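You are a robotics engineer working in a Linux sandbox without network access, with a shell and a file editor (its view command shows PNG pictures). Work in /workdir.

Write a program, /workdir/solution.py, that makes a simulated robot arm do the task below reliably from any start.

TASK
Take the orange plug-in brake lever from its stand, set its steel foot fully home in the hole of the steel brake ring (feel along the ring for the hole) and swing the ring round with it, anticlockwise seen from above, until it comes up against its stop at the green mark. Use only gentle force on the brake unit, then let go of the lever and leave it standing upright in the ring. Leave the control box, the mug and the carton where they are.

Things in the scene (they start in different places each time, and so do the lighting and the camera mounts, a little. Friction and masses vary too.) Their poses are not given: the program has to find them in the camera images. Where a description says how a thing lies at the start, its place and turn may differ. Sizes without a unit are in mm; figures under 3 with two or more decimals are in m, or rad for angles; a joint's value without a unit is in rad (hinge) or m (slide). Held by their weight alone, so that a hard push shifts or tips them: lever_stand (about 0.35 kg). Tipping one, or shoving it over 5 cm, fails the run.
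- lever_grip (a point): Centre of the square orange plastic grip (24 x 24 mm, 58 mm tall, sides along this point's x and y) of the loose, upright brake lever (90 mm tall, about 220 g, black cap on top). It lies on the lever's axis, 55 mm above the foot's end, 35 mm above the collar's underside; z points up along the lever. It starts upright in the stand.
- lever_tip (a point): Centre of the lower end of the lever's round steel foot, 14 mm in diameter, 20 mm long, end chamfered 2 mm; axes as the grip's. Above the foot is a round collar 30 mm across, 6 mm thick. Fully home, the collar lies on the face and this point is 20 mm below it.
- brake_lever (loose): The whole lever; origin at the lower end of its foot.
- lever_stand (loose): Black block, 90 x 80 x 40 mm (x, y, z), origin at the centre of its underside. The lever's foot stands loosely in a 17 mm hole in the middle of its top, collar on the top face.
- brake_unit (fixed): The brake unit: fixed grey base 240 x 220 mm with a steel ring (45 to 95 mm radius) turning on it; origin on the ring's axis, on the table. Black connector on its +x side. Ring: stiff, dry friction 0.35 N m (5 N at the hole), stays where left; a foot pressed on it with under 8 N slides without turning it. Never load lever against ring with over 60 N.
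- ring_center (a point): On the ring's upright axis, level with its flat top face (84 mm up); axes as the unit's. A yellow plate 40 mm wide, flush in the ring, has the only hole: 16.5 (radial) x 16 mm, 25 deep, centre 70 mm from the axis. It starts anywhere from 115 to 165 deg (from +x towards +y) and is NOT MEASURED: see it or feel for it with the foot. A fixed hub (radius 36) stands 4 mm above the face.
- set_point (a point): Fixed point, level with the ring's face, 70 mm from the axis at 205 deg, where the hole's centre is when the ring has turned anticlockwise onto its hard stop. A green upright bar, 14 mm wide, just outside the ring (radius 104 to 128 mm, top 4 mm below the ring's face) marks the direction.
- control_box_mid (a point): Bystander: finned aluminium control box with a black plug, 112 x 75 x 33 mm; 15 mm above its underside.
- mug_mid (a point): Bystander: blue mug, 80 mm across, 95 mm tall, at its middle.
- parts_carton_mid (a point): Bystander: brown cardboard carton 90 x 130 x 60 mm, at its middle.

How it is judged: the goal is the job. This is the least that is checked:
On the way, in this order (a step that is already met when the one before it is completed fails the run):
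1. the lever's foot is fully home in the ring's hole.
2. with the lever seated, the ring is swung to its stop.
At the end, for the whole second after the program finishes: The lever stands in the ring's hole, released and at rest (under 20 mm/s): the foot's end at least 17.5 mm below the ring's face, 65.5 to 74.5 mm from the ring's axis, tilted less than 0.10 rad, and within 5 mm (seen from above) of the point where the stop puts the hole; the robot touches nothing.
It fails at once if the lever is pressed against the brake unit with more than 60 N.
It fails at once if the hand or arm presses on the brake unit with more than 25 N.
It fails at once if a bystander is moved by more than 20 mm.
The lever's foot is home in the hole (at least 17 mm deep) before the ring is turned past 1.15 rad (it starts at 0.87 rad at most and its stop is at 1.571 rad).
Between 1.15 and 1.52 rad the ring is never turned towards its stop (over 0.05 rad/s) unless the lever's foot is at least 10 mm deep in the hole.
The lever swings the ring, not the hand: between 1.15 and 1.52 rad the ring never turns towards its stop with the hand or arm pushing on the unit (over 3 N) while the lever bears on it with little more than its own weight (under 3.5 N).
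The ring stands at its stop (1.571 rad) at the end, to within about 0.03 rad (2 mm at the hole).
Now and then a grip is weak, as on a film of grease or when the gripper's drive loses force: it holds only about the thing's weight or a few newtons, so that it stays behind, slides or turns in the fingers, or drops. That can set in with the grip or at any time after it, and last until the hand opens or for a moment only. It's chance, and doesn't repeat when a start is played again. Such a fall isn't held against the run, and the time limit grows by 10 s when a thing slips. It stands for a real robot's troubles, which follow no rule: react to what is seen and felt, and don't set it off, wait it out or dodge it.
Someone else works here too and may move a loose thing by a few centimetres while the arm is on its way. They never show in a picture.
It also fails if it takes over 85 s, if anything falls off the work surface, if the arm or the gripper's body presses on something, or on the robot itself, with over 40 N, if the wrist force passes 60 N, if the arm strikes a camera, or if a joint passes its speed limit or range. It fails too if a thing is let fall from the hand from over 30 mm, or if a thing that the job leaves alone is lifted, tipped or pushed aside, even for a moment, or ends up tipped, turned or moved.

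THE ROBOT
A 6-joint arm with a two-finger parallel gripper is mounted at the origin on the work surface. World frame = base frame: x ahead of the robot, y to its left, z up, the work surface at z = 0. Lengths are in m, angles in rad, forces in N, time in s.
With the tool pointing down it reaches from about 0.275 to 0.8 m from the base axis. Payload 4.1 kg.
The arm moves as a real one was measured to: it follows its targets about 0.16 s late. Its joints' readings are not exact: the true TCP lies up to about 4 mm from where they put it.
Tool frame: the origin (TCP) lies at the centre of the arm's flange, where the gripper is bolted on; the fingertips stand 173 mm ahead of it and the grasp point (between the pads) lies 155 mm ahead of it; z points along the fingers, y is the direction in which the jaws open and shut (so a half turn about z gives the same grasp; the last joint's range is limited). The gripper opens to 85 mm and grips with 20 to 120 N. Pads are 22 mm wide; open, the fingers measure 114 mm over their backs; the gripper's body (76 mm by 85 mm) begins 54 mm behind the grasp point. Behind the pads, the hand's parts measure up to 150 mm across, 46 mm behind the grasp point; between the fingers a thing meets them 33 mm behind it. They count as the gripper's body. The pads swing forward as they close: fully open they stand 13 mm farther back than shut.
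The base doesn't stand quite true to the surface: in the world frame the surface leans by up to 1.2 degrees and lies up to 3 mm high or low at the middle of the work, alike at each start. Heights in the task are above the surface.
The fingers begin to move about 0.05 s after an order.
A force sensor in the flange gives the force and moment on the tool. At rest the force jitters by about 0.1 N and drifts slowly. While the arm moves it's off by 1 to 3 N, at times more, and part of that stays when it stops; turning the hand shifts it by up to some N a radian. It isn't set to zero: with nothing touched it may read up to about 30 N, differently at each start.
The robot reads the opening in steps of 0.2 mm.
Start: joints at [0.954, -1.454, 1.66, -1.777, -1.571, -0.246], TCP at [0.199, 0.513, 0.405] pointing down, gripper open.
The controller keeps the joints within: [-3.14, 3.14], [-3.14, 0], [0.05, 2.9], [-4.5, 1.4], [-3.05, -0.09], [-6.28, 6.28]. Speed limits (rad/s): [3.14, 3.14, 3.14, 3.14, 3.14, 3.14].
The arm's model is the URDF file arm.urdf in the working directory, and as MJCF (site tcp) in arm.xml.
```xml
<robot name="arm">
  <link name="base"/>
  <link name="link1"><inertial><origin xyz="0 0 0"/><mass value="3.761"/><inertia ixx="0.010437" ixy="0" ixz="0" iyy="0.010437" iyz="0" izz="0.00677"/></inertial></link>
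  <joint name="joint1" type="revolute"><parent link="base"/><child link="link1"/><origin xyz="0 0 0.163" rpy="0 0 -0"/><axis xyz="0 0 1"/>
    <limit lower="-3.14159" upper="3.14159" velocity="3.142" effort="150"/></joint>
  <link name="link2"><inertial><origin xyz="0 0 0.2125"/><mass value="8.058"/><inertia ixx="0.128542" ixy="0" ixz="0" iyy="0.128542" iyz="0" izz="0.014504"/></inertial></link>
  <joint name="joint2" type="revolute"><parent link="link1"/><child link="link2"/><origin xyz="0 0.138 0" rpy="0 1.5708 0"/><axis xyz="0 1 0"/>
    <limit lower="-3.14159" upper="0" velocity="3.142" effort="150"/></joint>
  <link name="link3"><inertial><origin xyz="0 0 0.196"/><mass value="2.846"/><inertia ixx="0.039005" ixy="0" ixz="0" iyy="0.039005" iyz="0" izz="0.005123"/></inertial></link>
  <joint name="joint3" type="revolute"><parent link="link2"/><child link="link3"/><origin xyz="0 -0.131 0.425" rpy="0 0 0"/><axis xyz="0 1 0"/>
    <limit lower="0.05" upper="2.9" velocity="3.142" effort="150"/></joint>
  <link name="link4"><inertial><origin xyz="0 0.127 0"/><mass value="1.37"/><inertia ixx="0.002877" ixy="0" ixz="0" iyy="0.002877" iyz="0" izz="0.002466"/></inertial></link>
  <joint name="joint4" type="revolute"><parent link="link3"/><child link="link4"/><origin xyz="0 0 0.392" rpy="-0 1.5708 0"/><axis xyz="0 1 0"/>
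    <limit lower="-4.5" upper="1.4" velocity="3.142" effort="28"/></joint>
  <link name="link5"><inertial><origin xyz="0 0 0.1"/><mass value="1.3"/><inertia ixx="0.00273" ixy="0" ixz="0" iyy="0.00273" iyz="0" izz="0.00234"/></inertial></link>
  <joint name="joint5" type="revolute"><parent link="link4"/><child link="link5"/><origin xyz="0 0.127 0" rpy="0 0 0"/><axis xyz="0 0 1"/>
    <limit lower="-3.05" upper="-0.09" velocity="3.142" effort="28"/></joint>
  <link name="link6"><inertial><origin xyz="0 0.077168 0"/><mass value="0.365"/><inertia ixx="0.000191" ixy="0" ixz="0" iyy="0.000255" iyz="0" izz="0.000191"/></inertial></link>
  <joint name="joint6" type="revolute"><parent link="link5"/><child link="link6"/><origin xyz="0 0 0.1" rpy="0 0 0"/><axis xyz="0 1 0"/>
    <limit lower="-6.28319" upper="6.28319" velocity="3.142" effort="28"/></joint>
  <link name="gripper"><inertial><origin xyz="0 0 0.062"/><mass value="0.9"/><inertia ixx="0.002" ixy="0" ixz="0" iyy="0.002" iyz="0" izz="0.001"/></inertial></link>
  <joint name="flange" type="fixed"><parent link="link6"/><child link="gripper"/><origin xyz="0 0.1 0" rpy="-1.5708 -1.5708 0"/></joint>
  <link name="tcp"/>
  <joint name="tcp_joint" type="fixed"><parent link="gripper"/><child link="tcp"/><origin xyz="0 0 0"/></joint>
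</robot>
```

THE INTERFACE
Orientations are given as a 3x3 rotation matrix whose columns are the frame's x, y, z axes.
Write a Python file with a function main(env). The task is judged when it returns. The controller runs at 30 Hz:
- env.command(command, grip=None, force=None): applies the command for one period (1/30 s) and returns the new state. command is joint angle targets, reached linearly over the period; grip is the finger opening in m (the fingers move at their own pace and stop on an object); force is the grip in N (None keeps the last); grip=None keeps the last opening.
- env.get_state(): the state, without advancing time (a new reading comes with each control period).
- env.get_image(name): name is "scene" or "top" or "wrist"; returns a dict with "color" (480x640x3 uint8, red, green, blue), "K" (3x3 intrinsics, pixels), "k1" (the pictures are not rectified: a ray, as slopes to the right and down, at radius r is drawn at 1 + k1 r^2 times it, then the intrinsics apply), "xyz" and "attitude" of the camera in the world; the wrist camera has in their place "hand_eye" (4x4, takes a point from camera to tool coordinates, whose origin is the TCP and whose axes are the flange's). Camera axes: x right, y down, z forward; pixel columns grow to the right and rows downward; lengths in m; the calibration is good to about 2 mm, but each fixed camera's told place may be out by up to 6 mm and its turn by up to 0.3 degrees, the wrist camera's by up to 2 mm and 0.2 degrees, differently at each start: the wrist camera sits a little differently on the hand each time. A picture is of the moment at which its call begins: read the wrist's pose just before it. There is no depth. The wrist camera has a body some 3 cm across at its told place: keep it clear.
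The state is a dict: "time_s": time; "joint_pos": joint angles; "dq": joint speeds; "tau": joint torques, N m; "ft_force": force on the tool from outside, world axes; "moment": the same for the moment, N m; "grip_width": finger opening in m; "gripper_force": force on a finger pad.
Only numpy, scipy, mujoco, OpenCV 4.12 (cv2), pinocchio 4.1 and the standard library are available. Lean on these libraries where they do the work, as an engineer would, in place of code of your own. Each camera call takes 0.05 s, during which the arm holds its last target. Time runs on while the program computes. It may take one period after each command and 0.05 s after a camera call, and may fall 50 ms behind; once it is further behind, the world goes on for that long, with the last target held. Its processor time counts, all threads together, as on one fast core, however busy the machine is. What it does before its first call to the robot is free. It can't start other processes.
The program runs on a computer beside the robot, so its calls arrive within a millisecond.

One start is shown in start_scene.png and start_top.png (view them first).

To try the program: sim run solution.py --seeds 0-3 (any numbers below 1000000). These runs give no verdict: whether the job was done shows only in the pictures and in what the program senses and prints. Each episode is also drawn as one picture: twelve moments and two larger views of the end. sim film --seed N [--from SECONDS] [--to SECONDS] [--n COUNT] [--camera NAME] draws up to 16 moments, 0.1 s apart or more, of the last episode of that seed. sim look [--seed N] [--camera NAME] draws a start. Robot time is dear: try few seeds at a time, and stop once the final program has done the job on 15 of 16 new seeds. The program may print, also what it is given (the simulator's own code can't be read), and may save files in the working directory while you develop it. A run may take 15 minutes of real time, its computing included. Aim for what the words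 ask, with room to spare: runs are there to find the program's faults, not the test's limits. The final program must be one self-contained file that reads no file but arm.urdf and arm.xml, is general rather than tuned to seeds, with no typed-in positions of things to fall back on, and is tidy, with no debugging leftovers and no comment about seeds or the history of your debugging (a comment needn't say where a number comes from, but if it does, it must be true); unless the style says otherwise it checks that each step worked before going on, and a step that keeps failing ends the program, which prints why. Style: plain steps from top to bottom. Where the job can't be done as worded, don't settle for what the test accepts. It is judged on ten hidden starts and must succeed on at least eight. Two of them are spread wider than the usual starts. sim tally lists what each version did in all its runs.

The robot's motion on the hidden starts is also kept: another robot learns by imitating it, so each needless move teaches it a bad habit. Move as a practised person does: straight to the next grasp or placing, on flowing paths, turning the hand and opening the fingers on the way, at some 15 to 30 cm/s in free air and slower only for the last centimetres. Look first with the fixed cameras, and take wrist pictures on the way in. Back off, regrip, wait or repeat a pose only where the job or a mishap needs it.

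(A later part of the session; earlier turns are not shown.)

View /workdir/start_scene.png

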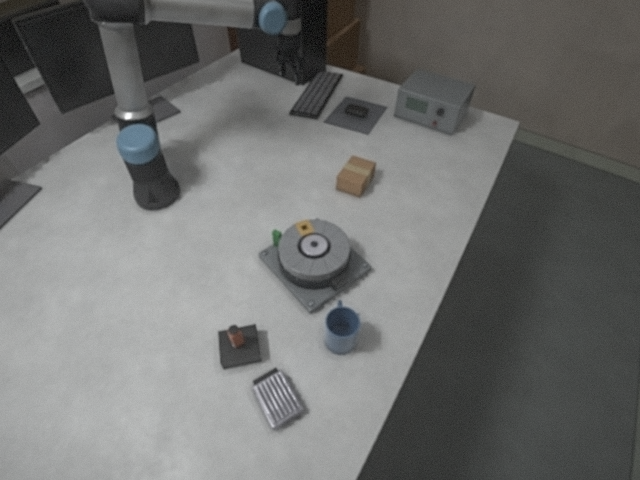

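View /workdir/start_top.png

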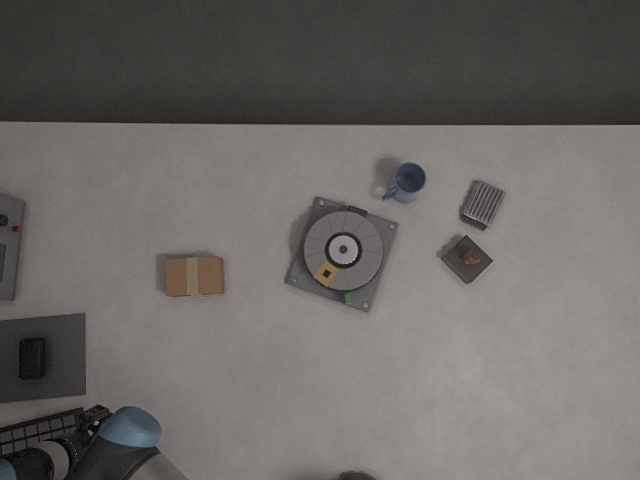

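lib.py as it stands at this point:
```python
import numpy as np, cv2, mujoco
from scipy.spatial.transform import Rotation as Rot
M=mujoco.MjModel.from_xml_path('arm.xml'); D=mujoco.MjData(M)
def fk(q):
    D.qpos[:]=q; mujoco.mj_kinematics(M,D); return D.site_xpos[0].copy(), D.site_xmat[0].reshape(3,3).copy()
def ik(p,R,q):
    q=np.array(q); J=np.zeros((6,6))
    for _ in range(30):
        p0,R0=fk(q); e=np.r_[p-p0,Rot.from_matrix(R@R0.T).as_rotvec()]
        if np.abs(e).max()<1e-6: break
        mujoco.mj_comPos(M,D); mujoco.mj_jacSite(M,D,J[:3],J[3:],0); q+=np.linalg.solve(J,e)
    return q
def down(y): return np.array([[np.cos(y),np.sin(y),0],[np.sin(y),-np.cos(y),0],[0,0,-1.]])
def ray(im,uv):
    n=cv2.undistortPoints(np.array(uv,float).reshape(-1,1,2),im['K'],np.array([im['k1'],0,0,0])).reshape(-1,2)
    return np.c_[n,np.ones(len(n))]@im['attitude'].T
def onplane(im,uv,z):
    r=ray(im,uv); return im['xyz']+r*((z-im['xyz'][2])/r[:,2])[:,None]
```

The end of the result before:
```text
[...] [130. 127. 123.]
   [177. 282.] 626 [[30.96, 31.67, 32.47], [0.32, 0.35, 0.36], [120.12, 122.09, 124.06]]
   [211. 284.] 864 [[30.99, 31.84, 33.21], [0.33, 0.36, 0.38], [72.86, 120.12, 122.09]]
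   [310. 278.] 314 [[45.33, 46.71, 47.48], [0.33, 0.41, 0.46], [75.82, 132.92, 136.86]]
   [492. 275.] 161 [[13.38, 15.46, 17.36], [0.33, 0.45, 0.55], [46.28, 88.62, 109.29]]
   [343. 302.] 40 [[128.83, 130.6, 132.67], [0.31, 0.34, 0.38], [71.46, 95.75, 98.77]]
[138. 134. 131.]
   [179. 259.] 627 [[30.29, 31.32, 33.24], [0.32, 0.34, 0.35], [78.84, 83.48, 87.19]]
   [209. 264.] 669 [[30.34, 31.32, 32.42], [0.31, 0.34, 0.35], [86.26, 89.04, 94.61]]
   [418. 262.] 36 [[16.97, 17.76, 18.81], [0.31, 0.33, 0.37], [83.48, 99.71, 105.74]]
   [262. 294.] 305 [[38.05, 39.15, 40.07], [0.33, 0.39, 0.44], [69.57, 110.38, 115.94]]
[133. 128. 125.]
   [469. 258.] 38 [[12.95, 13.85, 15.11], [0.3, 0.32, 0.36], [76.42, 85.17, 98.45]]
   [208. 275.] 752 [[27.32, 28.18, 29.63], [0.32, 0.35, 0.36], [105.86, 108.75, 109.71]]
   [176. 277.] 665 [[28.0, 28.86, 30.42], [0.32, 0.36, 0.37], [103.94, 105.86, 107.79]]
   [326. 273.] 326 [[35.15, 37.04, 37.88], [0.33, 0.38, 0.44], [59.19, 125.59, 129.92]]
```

```bash
cd /workdir; cat lib.py > probe1.py; cat >> probe1.py <<'E'
import pickle,time
def blobs(im,h0,h1,s=.25):
    f=cv2.GaussianBlur(im['color'],(0,0),.7).astype(np.float32)
    w=np.median(f[200:400:4,100:540:4].reshape(-1,3),0); f=f/w*128
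    hsv=cv2.cvtColor(f,cv2.COLOR_RGB2HSV)
    m=((hsv[...,1]>s)&(hsv[...,2]>40)&(hsv[...,0]>h0)&(hsv[...,0]<h1)).astype(np.uint8); m[:,:120]=0; m[:,580:]=0;m[:130]=0
    n,l,st,c=cv2.connectedComponentsWithStats(m); return c[1+np.argmax(st[1:,4])]
def main(env):
    log=[];pics=[]
    top=env.get_image('top');sc=env.get_image('scene')
    L=onplane(top,blobs(top,5,23),.075)[0]; H=onplane(top,blobs(top,35,55,.33),.084)[0]; print(L,H)
    q=env.get_state()['joint_pos']; cur=[fk(q)[0],1.2,q]
    def pic():
        s=env.get_state(); im=env.get_image('wrist'); im['s']=s; pics.append(im)
    def go(p,y,T,every=0):
        p0,y0,q=cur; n=int(T*30)
        for i in range(1,n+1):
            t=i/n; s=t**3*(10-15*t+6*t*t)
            q=ik(p0+(p-p0)*s,down(y0+(y-y0)*s),q); st=env.command(q); log.append((q,st))
            if every and i%every==0: pic()
        cur[:]=p,y,q
        for i in range(12): log.append((q,env.command(q)))
        pic()
    go(np.r_[H[:2],.40],.3,2.5,15)
    go(np.r_[H[:2],.31],.3,1)
    go(np.r_[H[:2],.40],.3,1)
    go(np.r_[L[:2],.38],-.2,2,15)
    go(np.r_[L[:2],.32],-.2,1)
    go(np.r_[L[:2],.27],-.2,1)
    go(np.r_[L[:2],.235],-.2,1)
    pickle.dump(dict(top=top,scene=sc,log=log,pics=pics),open('d/p1_%d.pkl'%(time.time()*1000),'wb'))
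E
sim run probe1.py --seeds 0-1; cat > show.py <<'E'
import pickle,sys,cv2,numpy as np
def sheet(ims,name='m.png',cols=4,sc=.75):
    ims=[np.ascontiguousarray(i) for i in ims]
    while len(ims)%cols: ims.append(ims[0]*0)
    cv2.imwrite(name,cv2.resize(np.vstack([np.hstack(ims[i:i+cols]) for i in range(0,len(ims),cols)])[...,::-1],None,fx=sc,fy=sc,interpolation=cv2.INTER_AREA if sc<1 else cv2.INTER_CUBIC))
if __name__=='__main__':
    o=pickle.load(open(sys.argv[1],'rb')); sheet([p['color'] for p in o['pics']])
E
python3 show.py $(ls d/p1* | head -1)
```

View /workdir/m.png

```text
seed 0: ran (14.5 s)
  peaks (forces smoothed over 0.04 s; joint_speed as a share of its limit): {'wrist_N': 2.06, 'joint_speed': 0.27}
  printed:
    [ 0.54385046 -0.25927565  0.075     ] [0.55115405 0.07707657 0.084     ]
seed 1: ran (14.5 s)
  peaks (forces smoothed over 0.04 s; joint_speed as a share of its limit): {'wrist_N': 1.93, 'joint_speed': 0.21}
  printed:
    [ 0.6122812  -0.20967304  0.075     ] [0.52887481 0.2085398  0.084     ]
seed 0 drawn, picture: /workdir/pics/film_4_0.png
seed 1 drawn, picture: /workdir/pics/film_4_1.png
2 run
```

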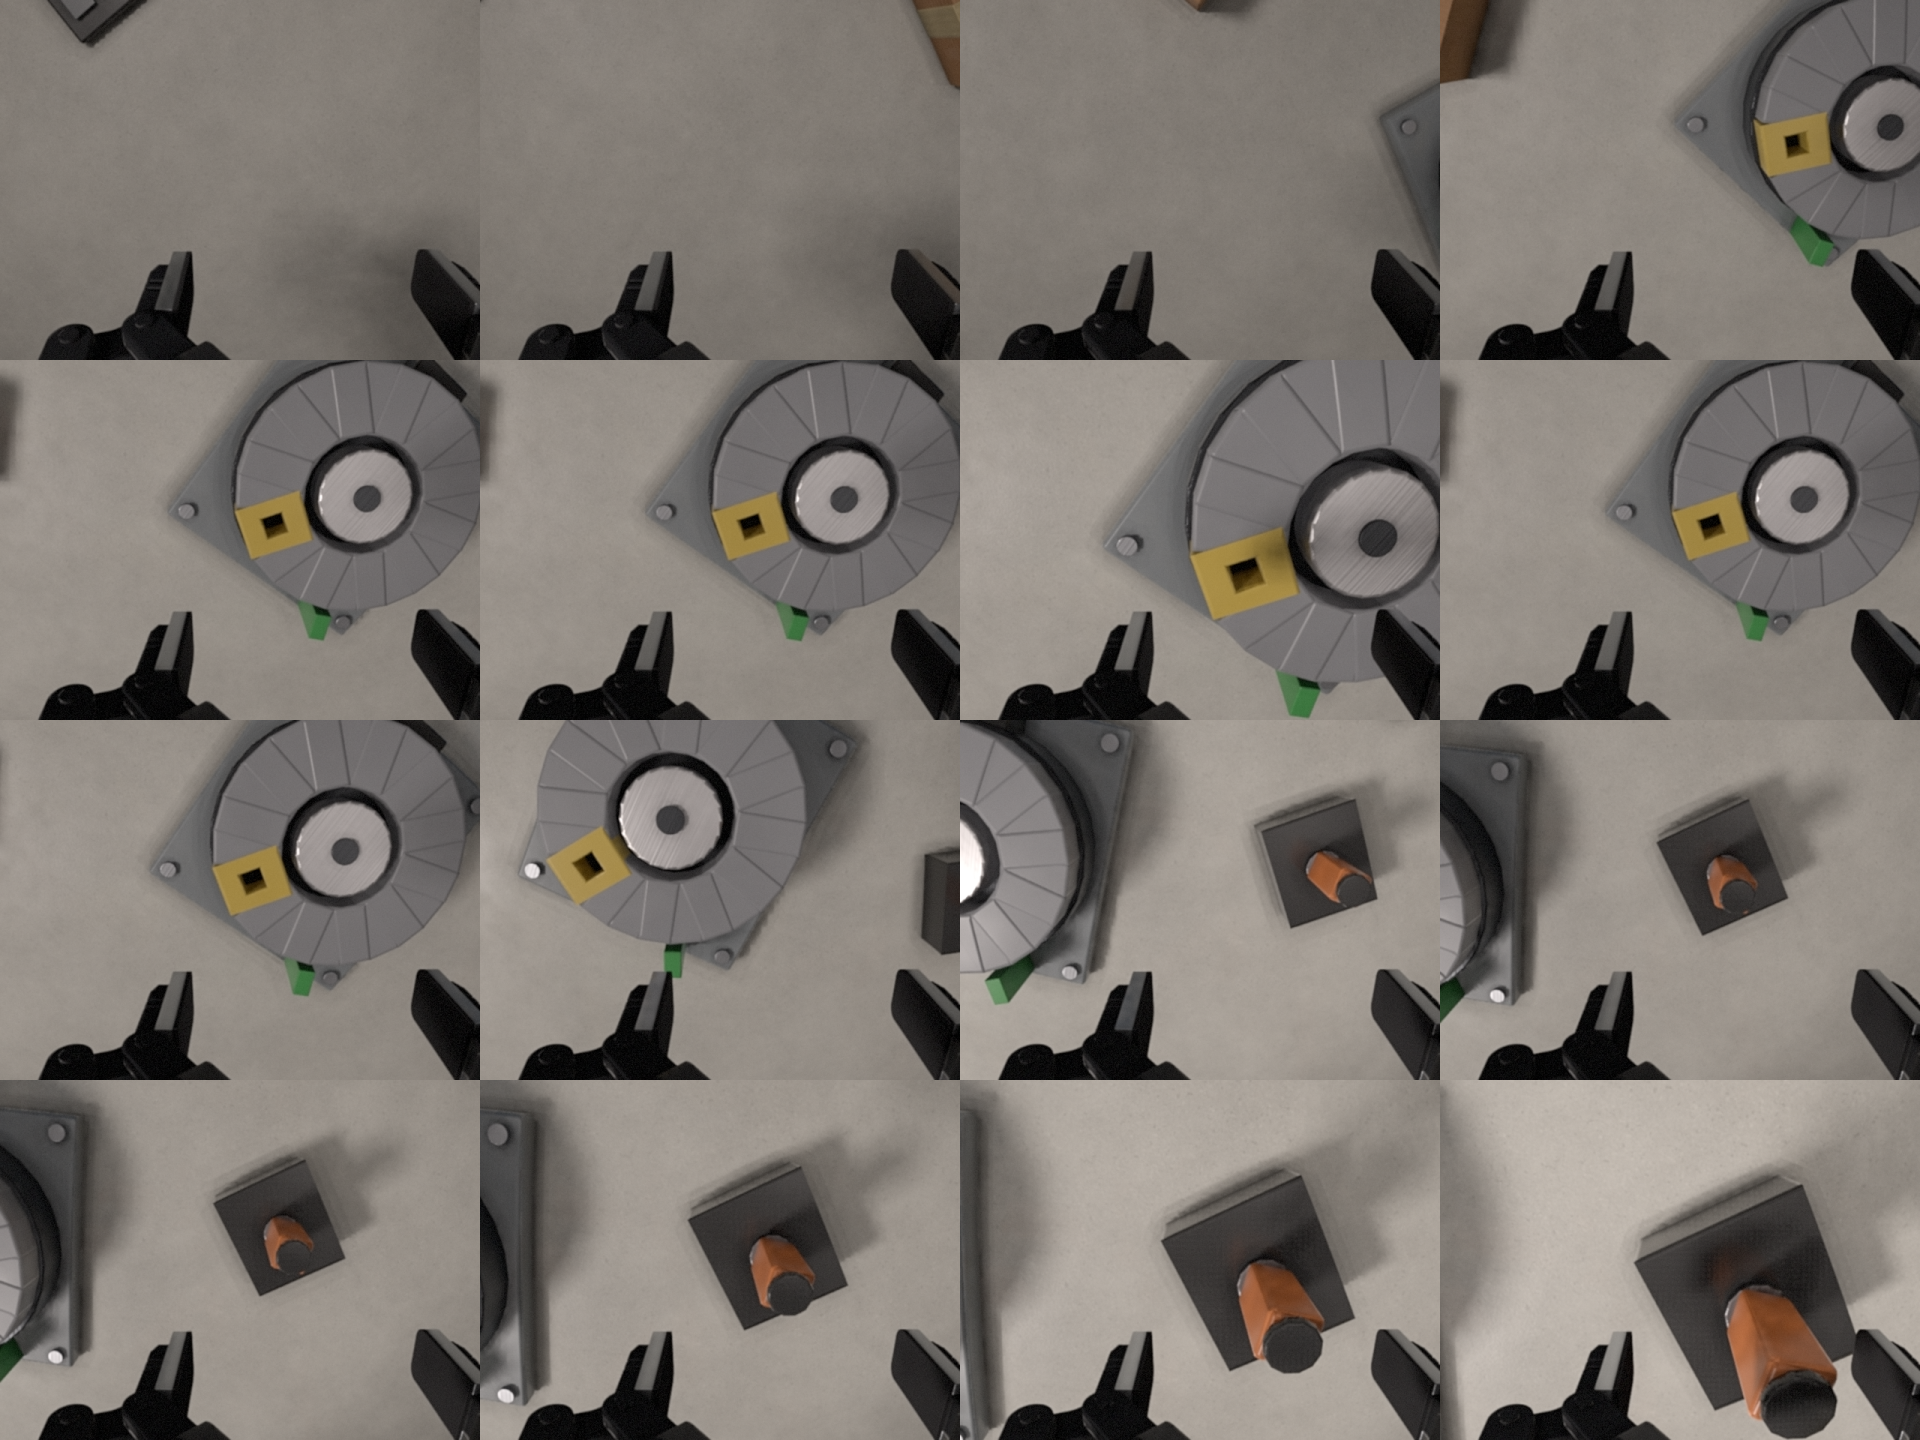

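```bash
cd /workdir; python3 -c "
from show import *; import glob
ims=[]
for f in sorted(glob.glob('d/p1*')):
    o=pickle.load(open(f,'rb'))
    ims+=[o['pics'][13]['color'][160:360,310:510],o['pics'][14]['color'][210:410,330:530],cv2.resize(o['pics'][15]['color'][230:480,350:600],(200,200))]
sheet(ims,cols=3,sc=3)
"
```

View /workdir/m.png

View /workdir/pics/film_4_1.png

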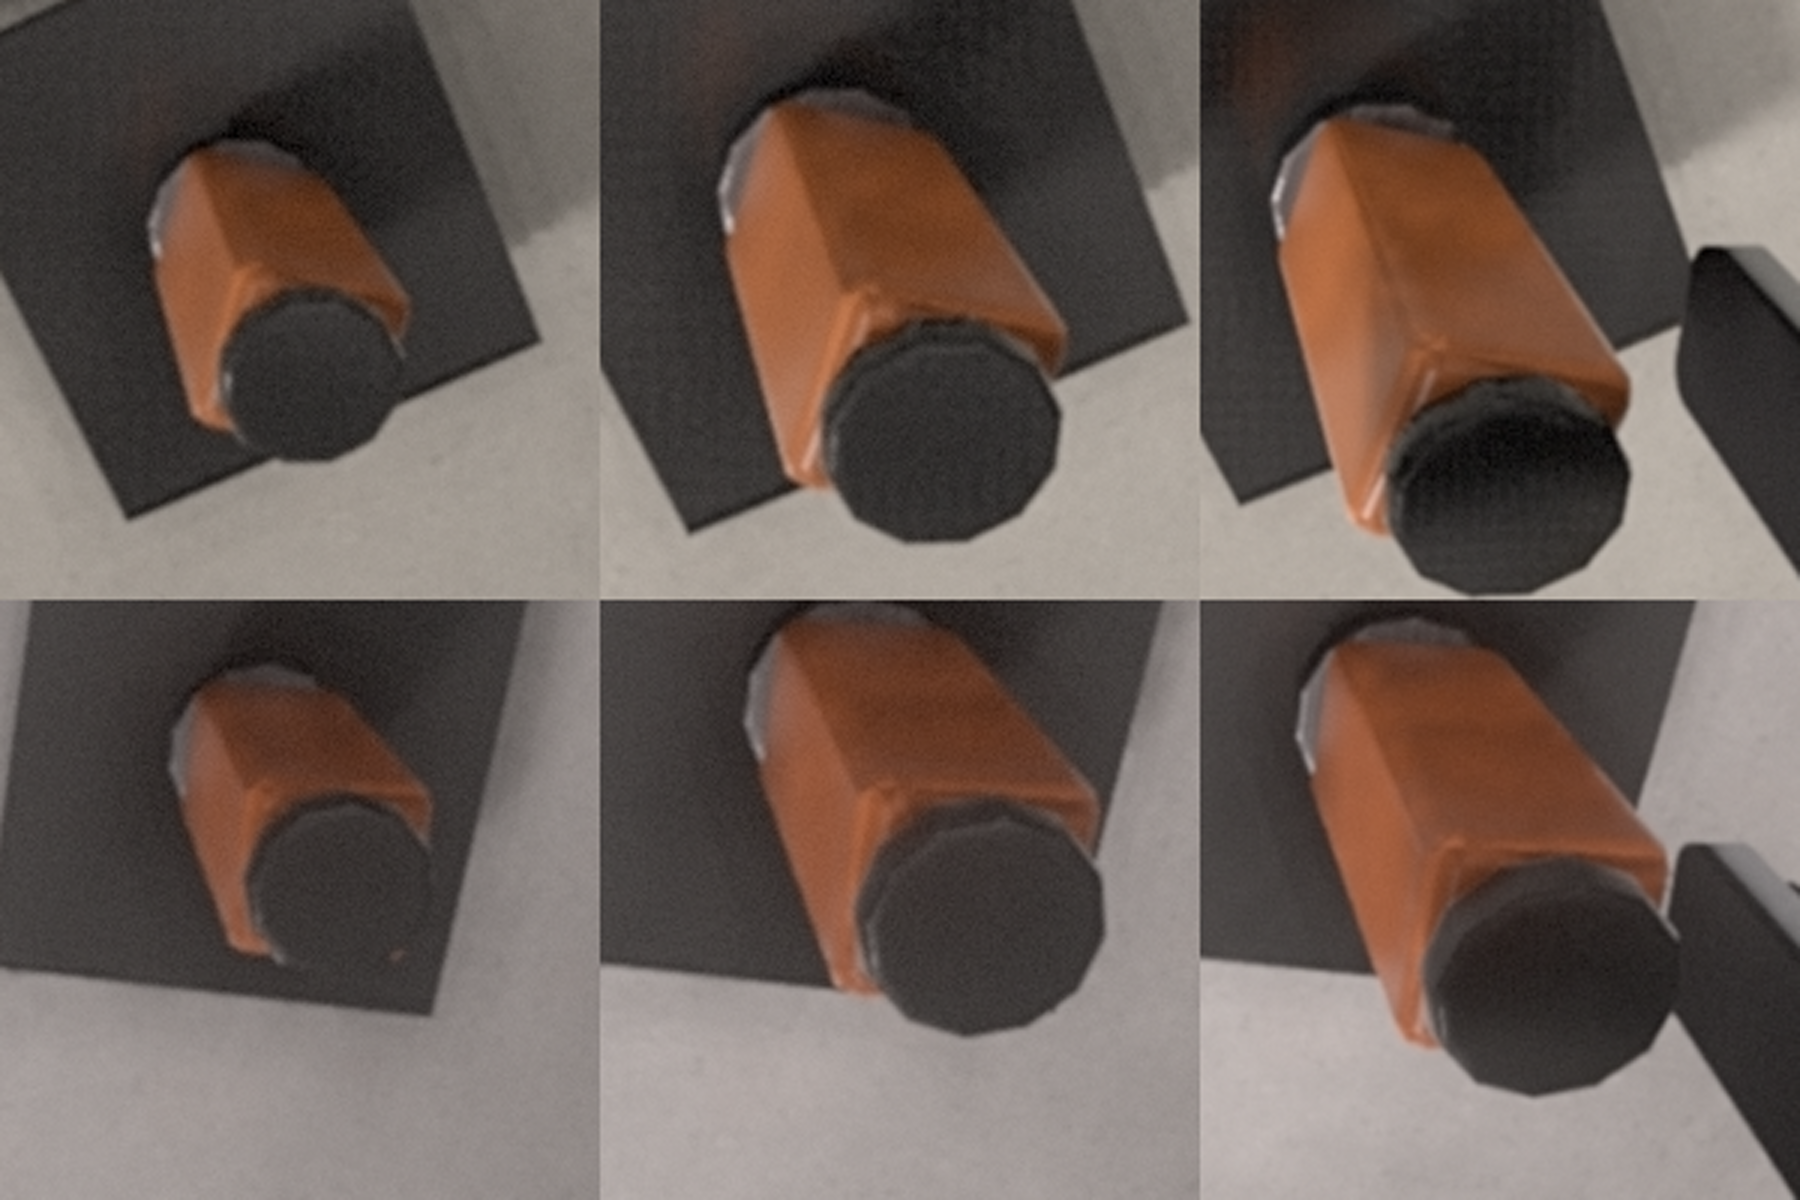

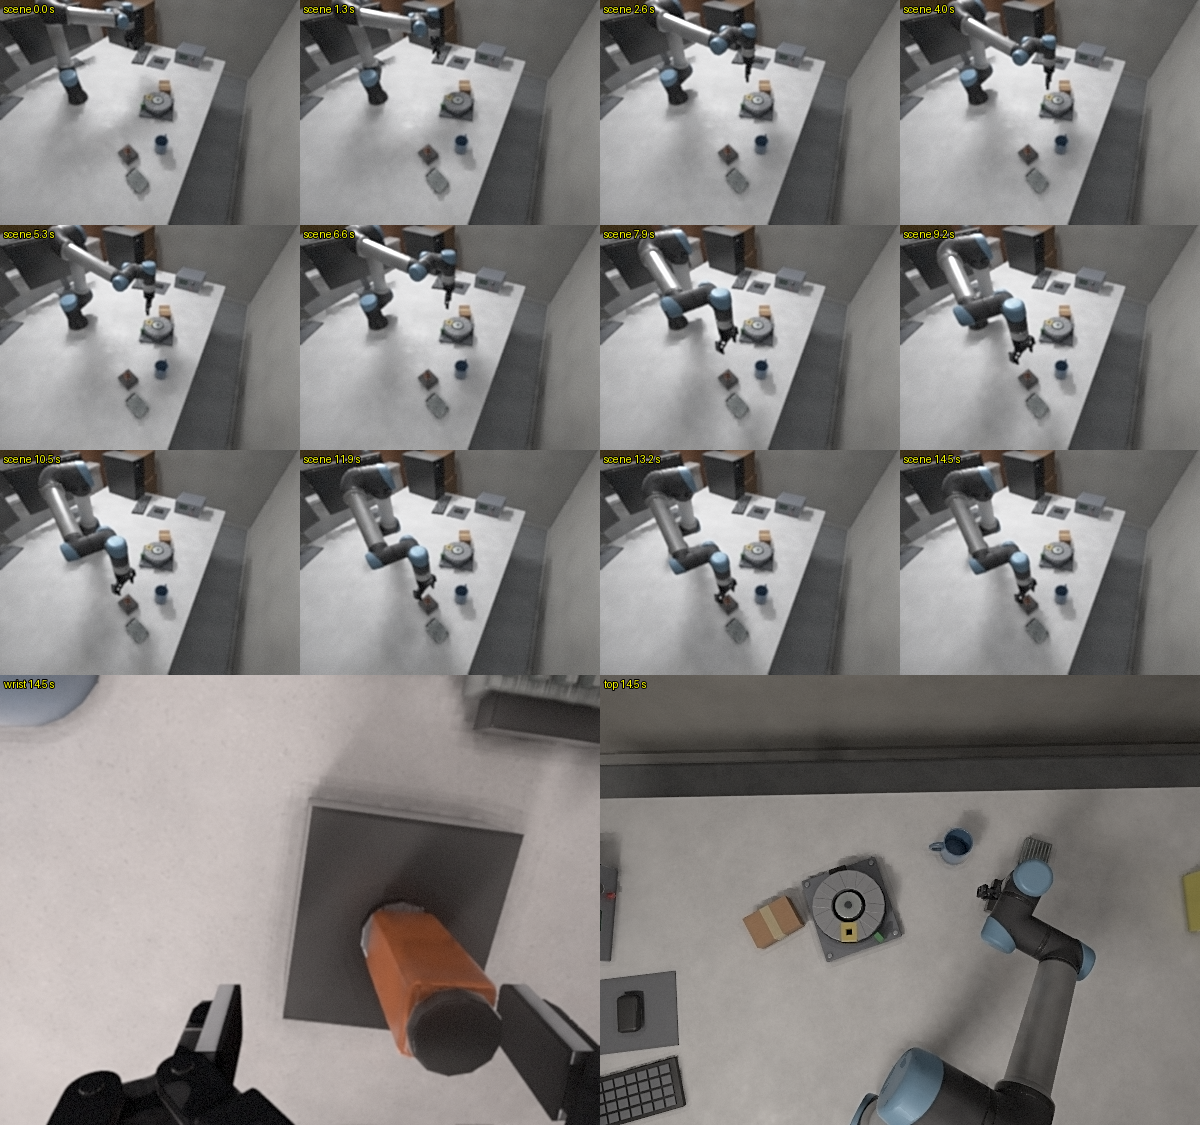

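```bash
cd /workdir; cat > plot.py <<'E'
import cv2,numpy as np
def plot(rows,name='m.png',W=1700,H=230):
    out=[]
    for title,t,Y in rows:
        Y=np.array(Y,float).reshape(len(t),-1); t=np.array(t); im=np.full((H,W,3),255,np.uint8); lo,hi=np.nanmin(Y),np.nanmax(Y); hi+=1e-9
        X=60+(t-t[0])/(t[-1]-t[0])*(W-70)
        for s in np.arange(np.ceil(t[0]),t[-1]):
            x=int(np.interp(s,t,X)); cv2.line(im,(x,0),(x,H),(225,)*3); cv2.putText(im,'%d'%s,(x,H-3),0,.4,(0,0,0))
        for v in np.linspace(lo,hi,5):
            y=int(H-15-(v-lo)/(hi-lo)*(H-30)); cv2.line(im,(60,y),(W,y),(225,)*3); cv2.putText(im,'%.3g'%v,(0,y+4),0,.4,(0,0,0))
        for k in range(Y.shape[1]):
            cv2.polylines(im,[np.c_[X,H-15-(Y[:,k]-lo)/(hi-lo)*(H-30)].astype(np.int32)],False,[(0,0,220),(0,150,0),(220,0,0),(0,0,0),(200,0,200),(0,160,200)][k%6],1,cv2.LINE_AA)
        cv2.putText(im,title,(70,14),0,.5,(0,0,0)); out.append(im)
    cv2.imwrite(name,np.vstack(out))
E
python3 -c "
from lib import *; from plot import *; import pickle,glob
rows=[]
for f in sorted(glob.glob('d/p1*')):
    o=pickle.load(open(f,'rb')); L=o['log']; t=np.array([s['time_s'] for q,s in L])
    F=np.array([s['ft_force'] for q,s in L]); Mo=np.array([s['moment'] for q,s in L])
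    P=np.array([fk(s['joint_pos'])[0] for q,s in L]); C=np.array([fk(q)[0] for q,s in L])
    rows+=[('F',t,F-F[0]),('M',t,Mo-Mo[0]),('v',t[1:],np.diff(P,axis=0)/np.diff(t)[:,None])]
    print((C-P)[[86,128,170,242,-1]]*1000)
plot(rows)
"
cat > vis.py <<'E'
from lib import *
from scipy.optimize import least_squares
from scipy.ndimage import map_coordinates
import itertools
class View:
    def __init__(s,im,q=None):
        s.rgb=im['color'];s.K=im['K'];s.k1=im['k1']
        if q is None: s.p,s.R=im['xyz'],im['attitude']
        else:
            p,R=fk(q); s.p=p+R@im['hand_eye'][:3,3]; s.R=R@im['hand_eye'][:3,:3]
        grey=np.median(s.rgb[::8,::8].reshape(-1,3),0)
        s.f=cv2.GaussianBlur(s.rgb,(0,0),.8).astype(np.float32)*(128/grey).astype(np.float32)
        s.hsv=cv2.cvtColor(s.f,cv2.COLOR_RGB2HSV)
    def slopes(s,P):
        c=(P-s.p)@s.R; return c[:,:2]/c[:,2:]
    def px(s,P):
        n=s.slopes(P); return n*(1+s.k1*(n*n).sum(1))[:,None]*s.K[0,0]+s.K[:2,2]
    def outline(s,h0,h1,sat,w):
        m=cv2.inRange(s.hsv,(h0,sat,25),(h1,1,999))
        cs=cv2.findContours(m,cv2.RETR_EXTERNAL,cv2.CHAIN_APPROX_NONE)[0]
        c=max(cs,key=cv2.contourArea)[:,0].astype(float)
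        t=np.roll(c,-3,0)-np.roll(c,3,0); n=np.c_[-t[:,1],t[:,0]]/(np.linalg.norm(t,axis=1)[:,None]+1e-9)
        k=np.arange(-4,4.1,.5); S=c[:,None]+k[:,None]*n[:,None]
        ch=s.f@np.float32(w)
        g=np.clip(-np.diff(map_coordinates(ch,[S[...,1],S[...,0]],order=1),axis=1),0,None)**3+1e-9
        c=c+n*((g@(k[1:]-.25))/g.sum(1))[:,None]
        return c, cv2.undistortPoints(c[:,None],s.K,np.array([s.k1,0,0,0]))[:,0]
def box(a,b,z0,z1): return np.array(list(itertools.product((-a/2,a/2),(-b/2,b/2),(z0,z1))))
def sd(poly,pts):
    h=poly[cv2.convexHull(poly.astype(np.float32),returnPoints=False)[:,0]]
    e=np.roll(h,-1,0)-h; d=pts[:,None]-h
    t=np.clip((d*e).sum(2)/(e*e).sum(1),0,1)
    dist=np.linalg.norm(d-t[...,None]*e,axis=2).min(1)
    return np.where((d[...,0]*e[:,1]-d[...,1]*e[:,0]).max(1)>0,dist,-dist)
def place(x,P): return P@Rot.from_euler('z',x[3]).as_matrix().T+x[:3]
E
cat > t2.py <<'E'
from vis import *; from show import *; import glob,time
np.set_printoptions(precision=2,suppress=True,linewidth=150)
a=np.linspace(0,6.28,12); CAP=np.vstack([np.c_[.0135*np.cos(a),.0135*np.sin(a),a*0+z] for z in(.084,.09)])
ims=[]
for f in sorted(glob.glob('d/p1*')):
    o=pickle.load(open(f,'rb'))
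    for i,im in enumerate(o['pics']):
        v=View(im,im['s']['joint_pos'])
        if 3<=i<=9:
            c,n=v.outline(33,60,.28,(.5,.5,-1)); r=v.R@np.r_[n.mean(0),1]; p=v.p+r*(.084-v.p[2])/r[2]
            res=min((least_squares(lambda x:sd(v.slopes(place(x,box(.05,.04,0,0)[::2])),n)*518,np.r_[p,y],loss='cauchy',f_scale=.5,x_scale=[.001]*3+[.03]) for y in (0,1,2)),key=lambda r:r.cost)
            print('plate',i,res.x[:3]*1000,np.degrees(res.x[3])%180,np.median(abs(res.fun)).round(2))
        if i>=10:
            c,n=v.outline(3,26,.3,(1,-.5,-.5)); r=v.R@np.r_[n.mean(0),1]; p=v.p+r*(.075-v.p[2])/r[2]; p[2]=.02
            out=[]
            for rr in (.001,.002,.003):
                B=box(.024-2*rr,.024-2*rr,.026+rr,.084-rr); best=[]
                for y in (0,.5,1):
                    x=np.r_[p,y]
                    for it in range(3):
                        k=sd(v.slopes(place(x,CAP)),n)*518>2
                        z=((x[:3]+[0,0,.055]-v.p)@v.R)[2]
                        res=least_squares(lambda x:(sd(v.slopes(place(x,B)),n[k])-rr/z)*518,x,loss='cauchy',f_scale=[3,1,.7][it],x_scale=[.001]*3+[.03]); x=res.x
                    best.append((res.cost/k.sum(),x,k))
                cst,x,k=min(best,key=lambda b:b[0]); print('lever',i,rr,x[:3]*1000,(np.degrees(x[3])%90).round(1),round(cst,3),end=' | ')
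                if rr==.002 and i>=13:
                    u=v.px(x[None,:3]+[0,0,.055])[0].astype(int)-100; I=cv2.resize(cv2.copyMakeBorder(v.rgb,0,100,0,100,0)[u[1]:u[1]+200,u[0]:u[0]+200],None,fx=3,fy=3)
                    for q,kk in zip(c,k): cv2.circle(I,tuple(((q-u+.5)*3).astype(int)),1,(0,255,0) if kk else (0,0,255))
                    cv2.polylines(I,[cv2.convexHull(((v.px(place(x,B))-u+.5)*3).astype(np.int32))],True,(255,255,255)); ims.append(I)
            print()
sheet(ims,'m2.png',3,1)
E
python3 t2.py
```

View /workdir/m.png

View /workdir/m2.png

```text
[[ 0.00175713 -0.01186352 -0.00018971]
 [-0.00119717  0.00268637 -0.03000263]
 [-0.00167116  0.0015294   0.02905842]
 [-0.00313374 -0.0125795  -0.00041682]
 [ 0.00019879  0.00275871 -0.01424797]]
[[ 8.27845639e-03 -4.72406538e-03  1.87329024e-03]
 [-8.08267618e-04  1.92186849e-03 -3.00951969e-02]
 [-4.91764324e-05  3.23847192e-03  3.33284154e-02]
 [ 3.11687308e-03 -1.00173858e-02  4.47256761e-03]
 [-3.68242216e-03 -5.95545975e-03 -1.77627336e-03]]
plate 3 [548.89  87.03 111.56] 126.00814388437222 0.35
plate 4 [547.16  76.41  90.01] 125.88089482824746 0.19
plate 5 [547.18  76.4   89.97] 125.83696235243505 0.19
plate 6 [547.22  75.69  89.49] 125.89432781679788 0.13
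plate 7 [547.17  76.38  89.94] 125.82608237549175 0.2
plate 8 [547.28  76.14  89.62] 125.80585509307741 0.11
plate 9 [548.25  75.72  90.27] 125.74343888566231 0.16
lever 10 0.001 [ 537.25 -274.05    5.66] 65.2 0.097 | lever 10 0.002 [ 538.55 -272.49   10.33] 65.3 0.091 | lever 10 0.003 [ 540.16 -270.61   16.06] 65.3 0.096 | 
lever 11 0.001 [ 539.49 -269.86   12.47] 64.2 0.06 | lever 11 0.002 [ 541.08 -269.51   18.68] 64.1 0.045 | lever 11 0.003 [ 543.21 -268.99   27.23] 64.6 0.041 | 
lever 12 0.001 [ 539.59 -269.77   12.61] 64.4 0.064 | lever 12 0.002 [ 541.29 -269.46   19.29] 64.6 0.049 | lever 12 0.003 [ 543.24 -269.07   27.04] 64.7 0.048 | 
lever 13 0.001 [ 539.11 -270.17   13.8 ] 64.4 0.098 | lever 13 0.002 [ 540.9  -269.83   19.36] 64.6 0.079 | lever 13 0.003 [ 542.78 -269.44   25.18] 64.8 0.075 | 
lever 14 0.001 [ 538.75 -270.47   14.89] 64.8 0.139 | lever 14 0.002 [ 540.45 -270.19   18.96] 64.6 0.111 | lever 14 0.003 [ 542.39 -269.77   23.69] 65.3 0.102 | 
lever 15 0.001 [ 537.95 -270.84   14.74] 64.8 0.19 | lever 15 0.002 [ 539.79 -270.59   18.63] 63.9 0.15 | lever 15 0.003 [ 541.91 -270.09   22.68] 64.8 0.13 | 
plate 3 [534.31 200.5   90.54] 0.28529910493810967 0.13
plate 4 [534.78 200.73  90.46] 0.3714565201395509 0.11
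plate 5 [534.82 200.75  90.48] 0.31858979683153793 0.09
plate 6 [534.93 200.32  90.22] 0.3410726919420433 0.11
plate 7 [534.83 200.73  90.48] 0.3426727277450007 0.1
plate 8 [535.05 200.73  90.6 ] 0.33464882628601345 0.1
plate 9 [537.13 199.99  92.69] 0.5433906571236634 0.15
lever 10 0.001 [ 619.16 -229.37   10.84] 74.1 0.072 | lever 10 0.002 [ 619.6  -228.22   13.33] 74.3 0.065 | lever 10 0.003 [ 620.17 -226.77   16.55] 74.3 0.064 | 
lever 11 0.001 [ 619.51 -225.94   11.73] 74.5 0.072 | lever 11 0.002 [ 621.13 -225.43   19.48] 74.6 0.052 | lever 11 0.003 [ 622.61 -224.92   26.36] 74.8 0.043 | 
lever 12 0.001 [ 619.79 -225.77   13.17] 74.6 0.078 | lever 12 0.002 [ 621.34 -225.35   20.51] 75.0 0.056 | lever 12 0.003 [ 622.74 -224.94   26.88] 75.0 0.046 | 
lever 13 0.001 [ 619.69 -226.     14.79] 75.0 0.106 | lever 13 0.002 [ 621.47 -225.5    21.59] 75.3 0.068 | lever 13 0.003 [ 622.78 -225.12   26.25] 75.2 0.065 | 
lever 14 0.001 [ 619.24 -226.32   14.81] 74.6 0.125 | lever 14 0.002 [ 621.19 -225.78   20.78] 74.9 0.087 | lever 14 0.003 [ 622.63 -225.36   24.82] 74.8 0.091 | 
lever 15 0.001 [ 619.06 -226.45   16.  ] 75.1 0.159 | lever 15 0.002 [ 621.   -225.93   20.79] 75.3 0.114 | lever 15 0.003 [ 622.54 -225.51   24.3 ] 75.1 0.125 |
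```

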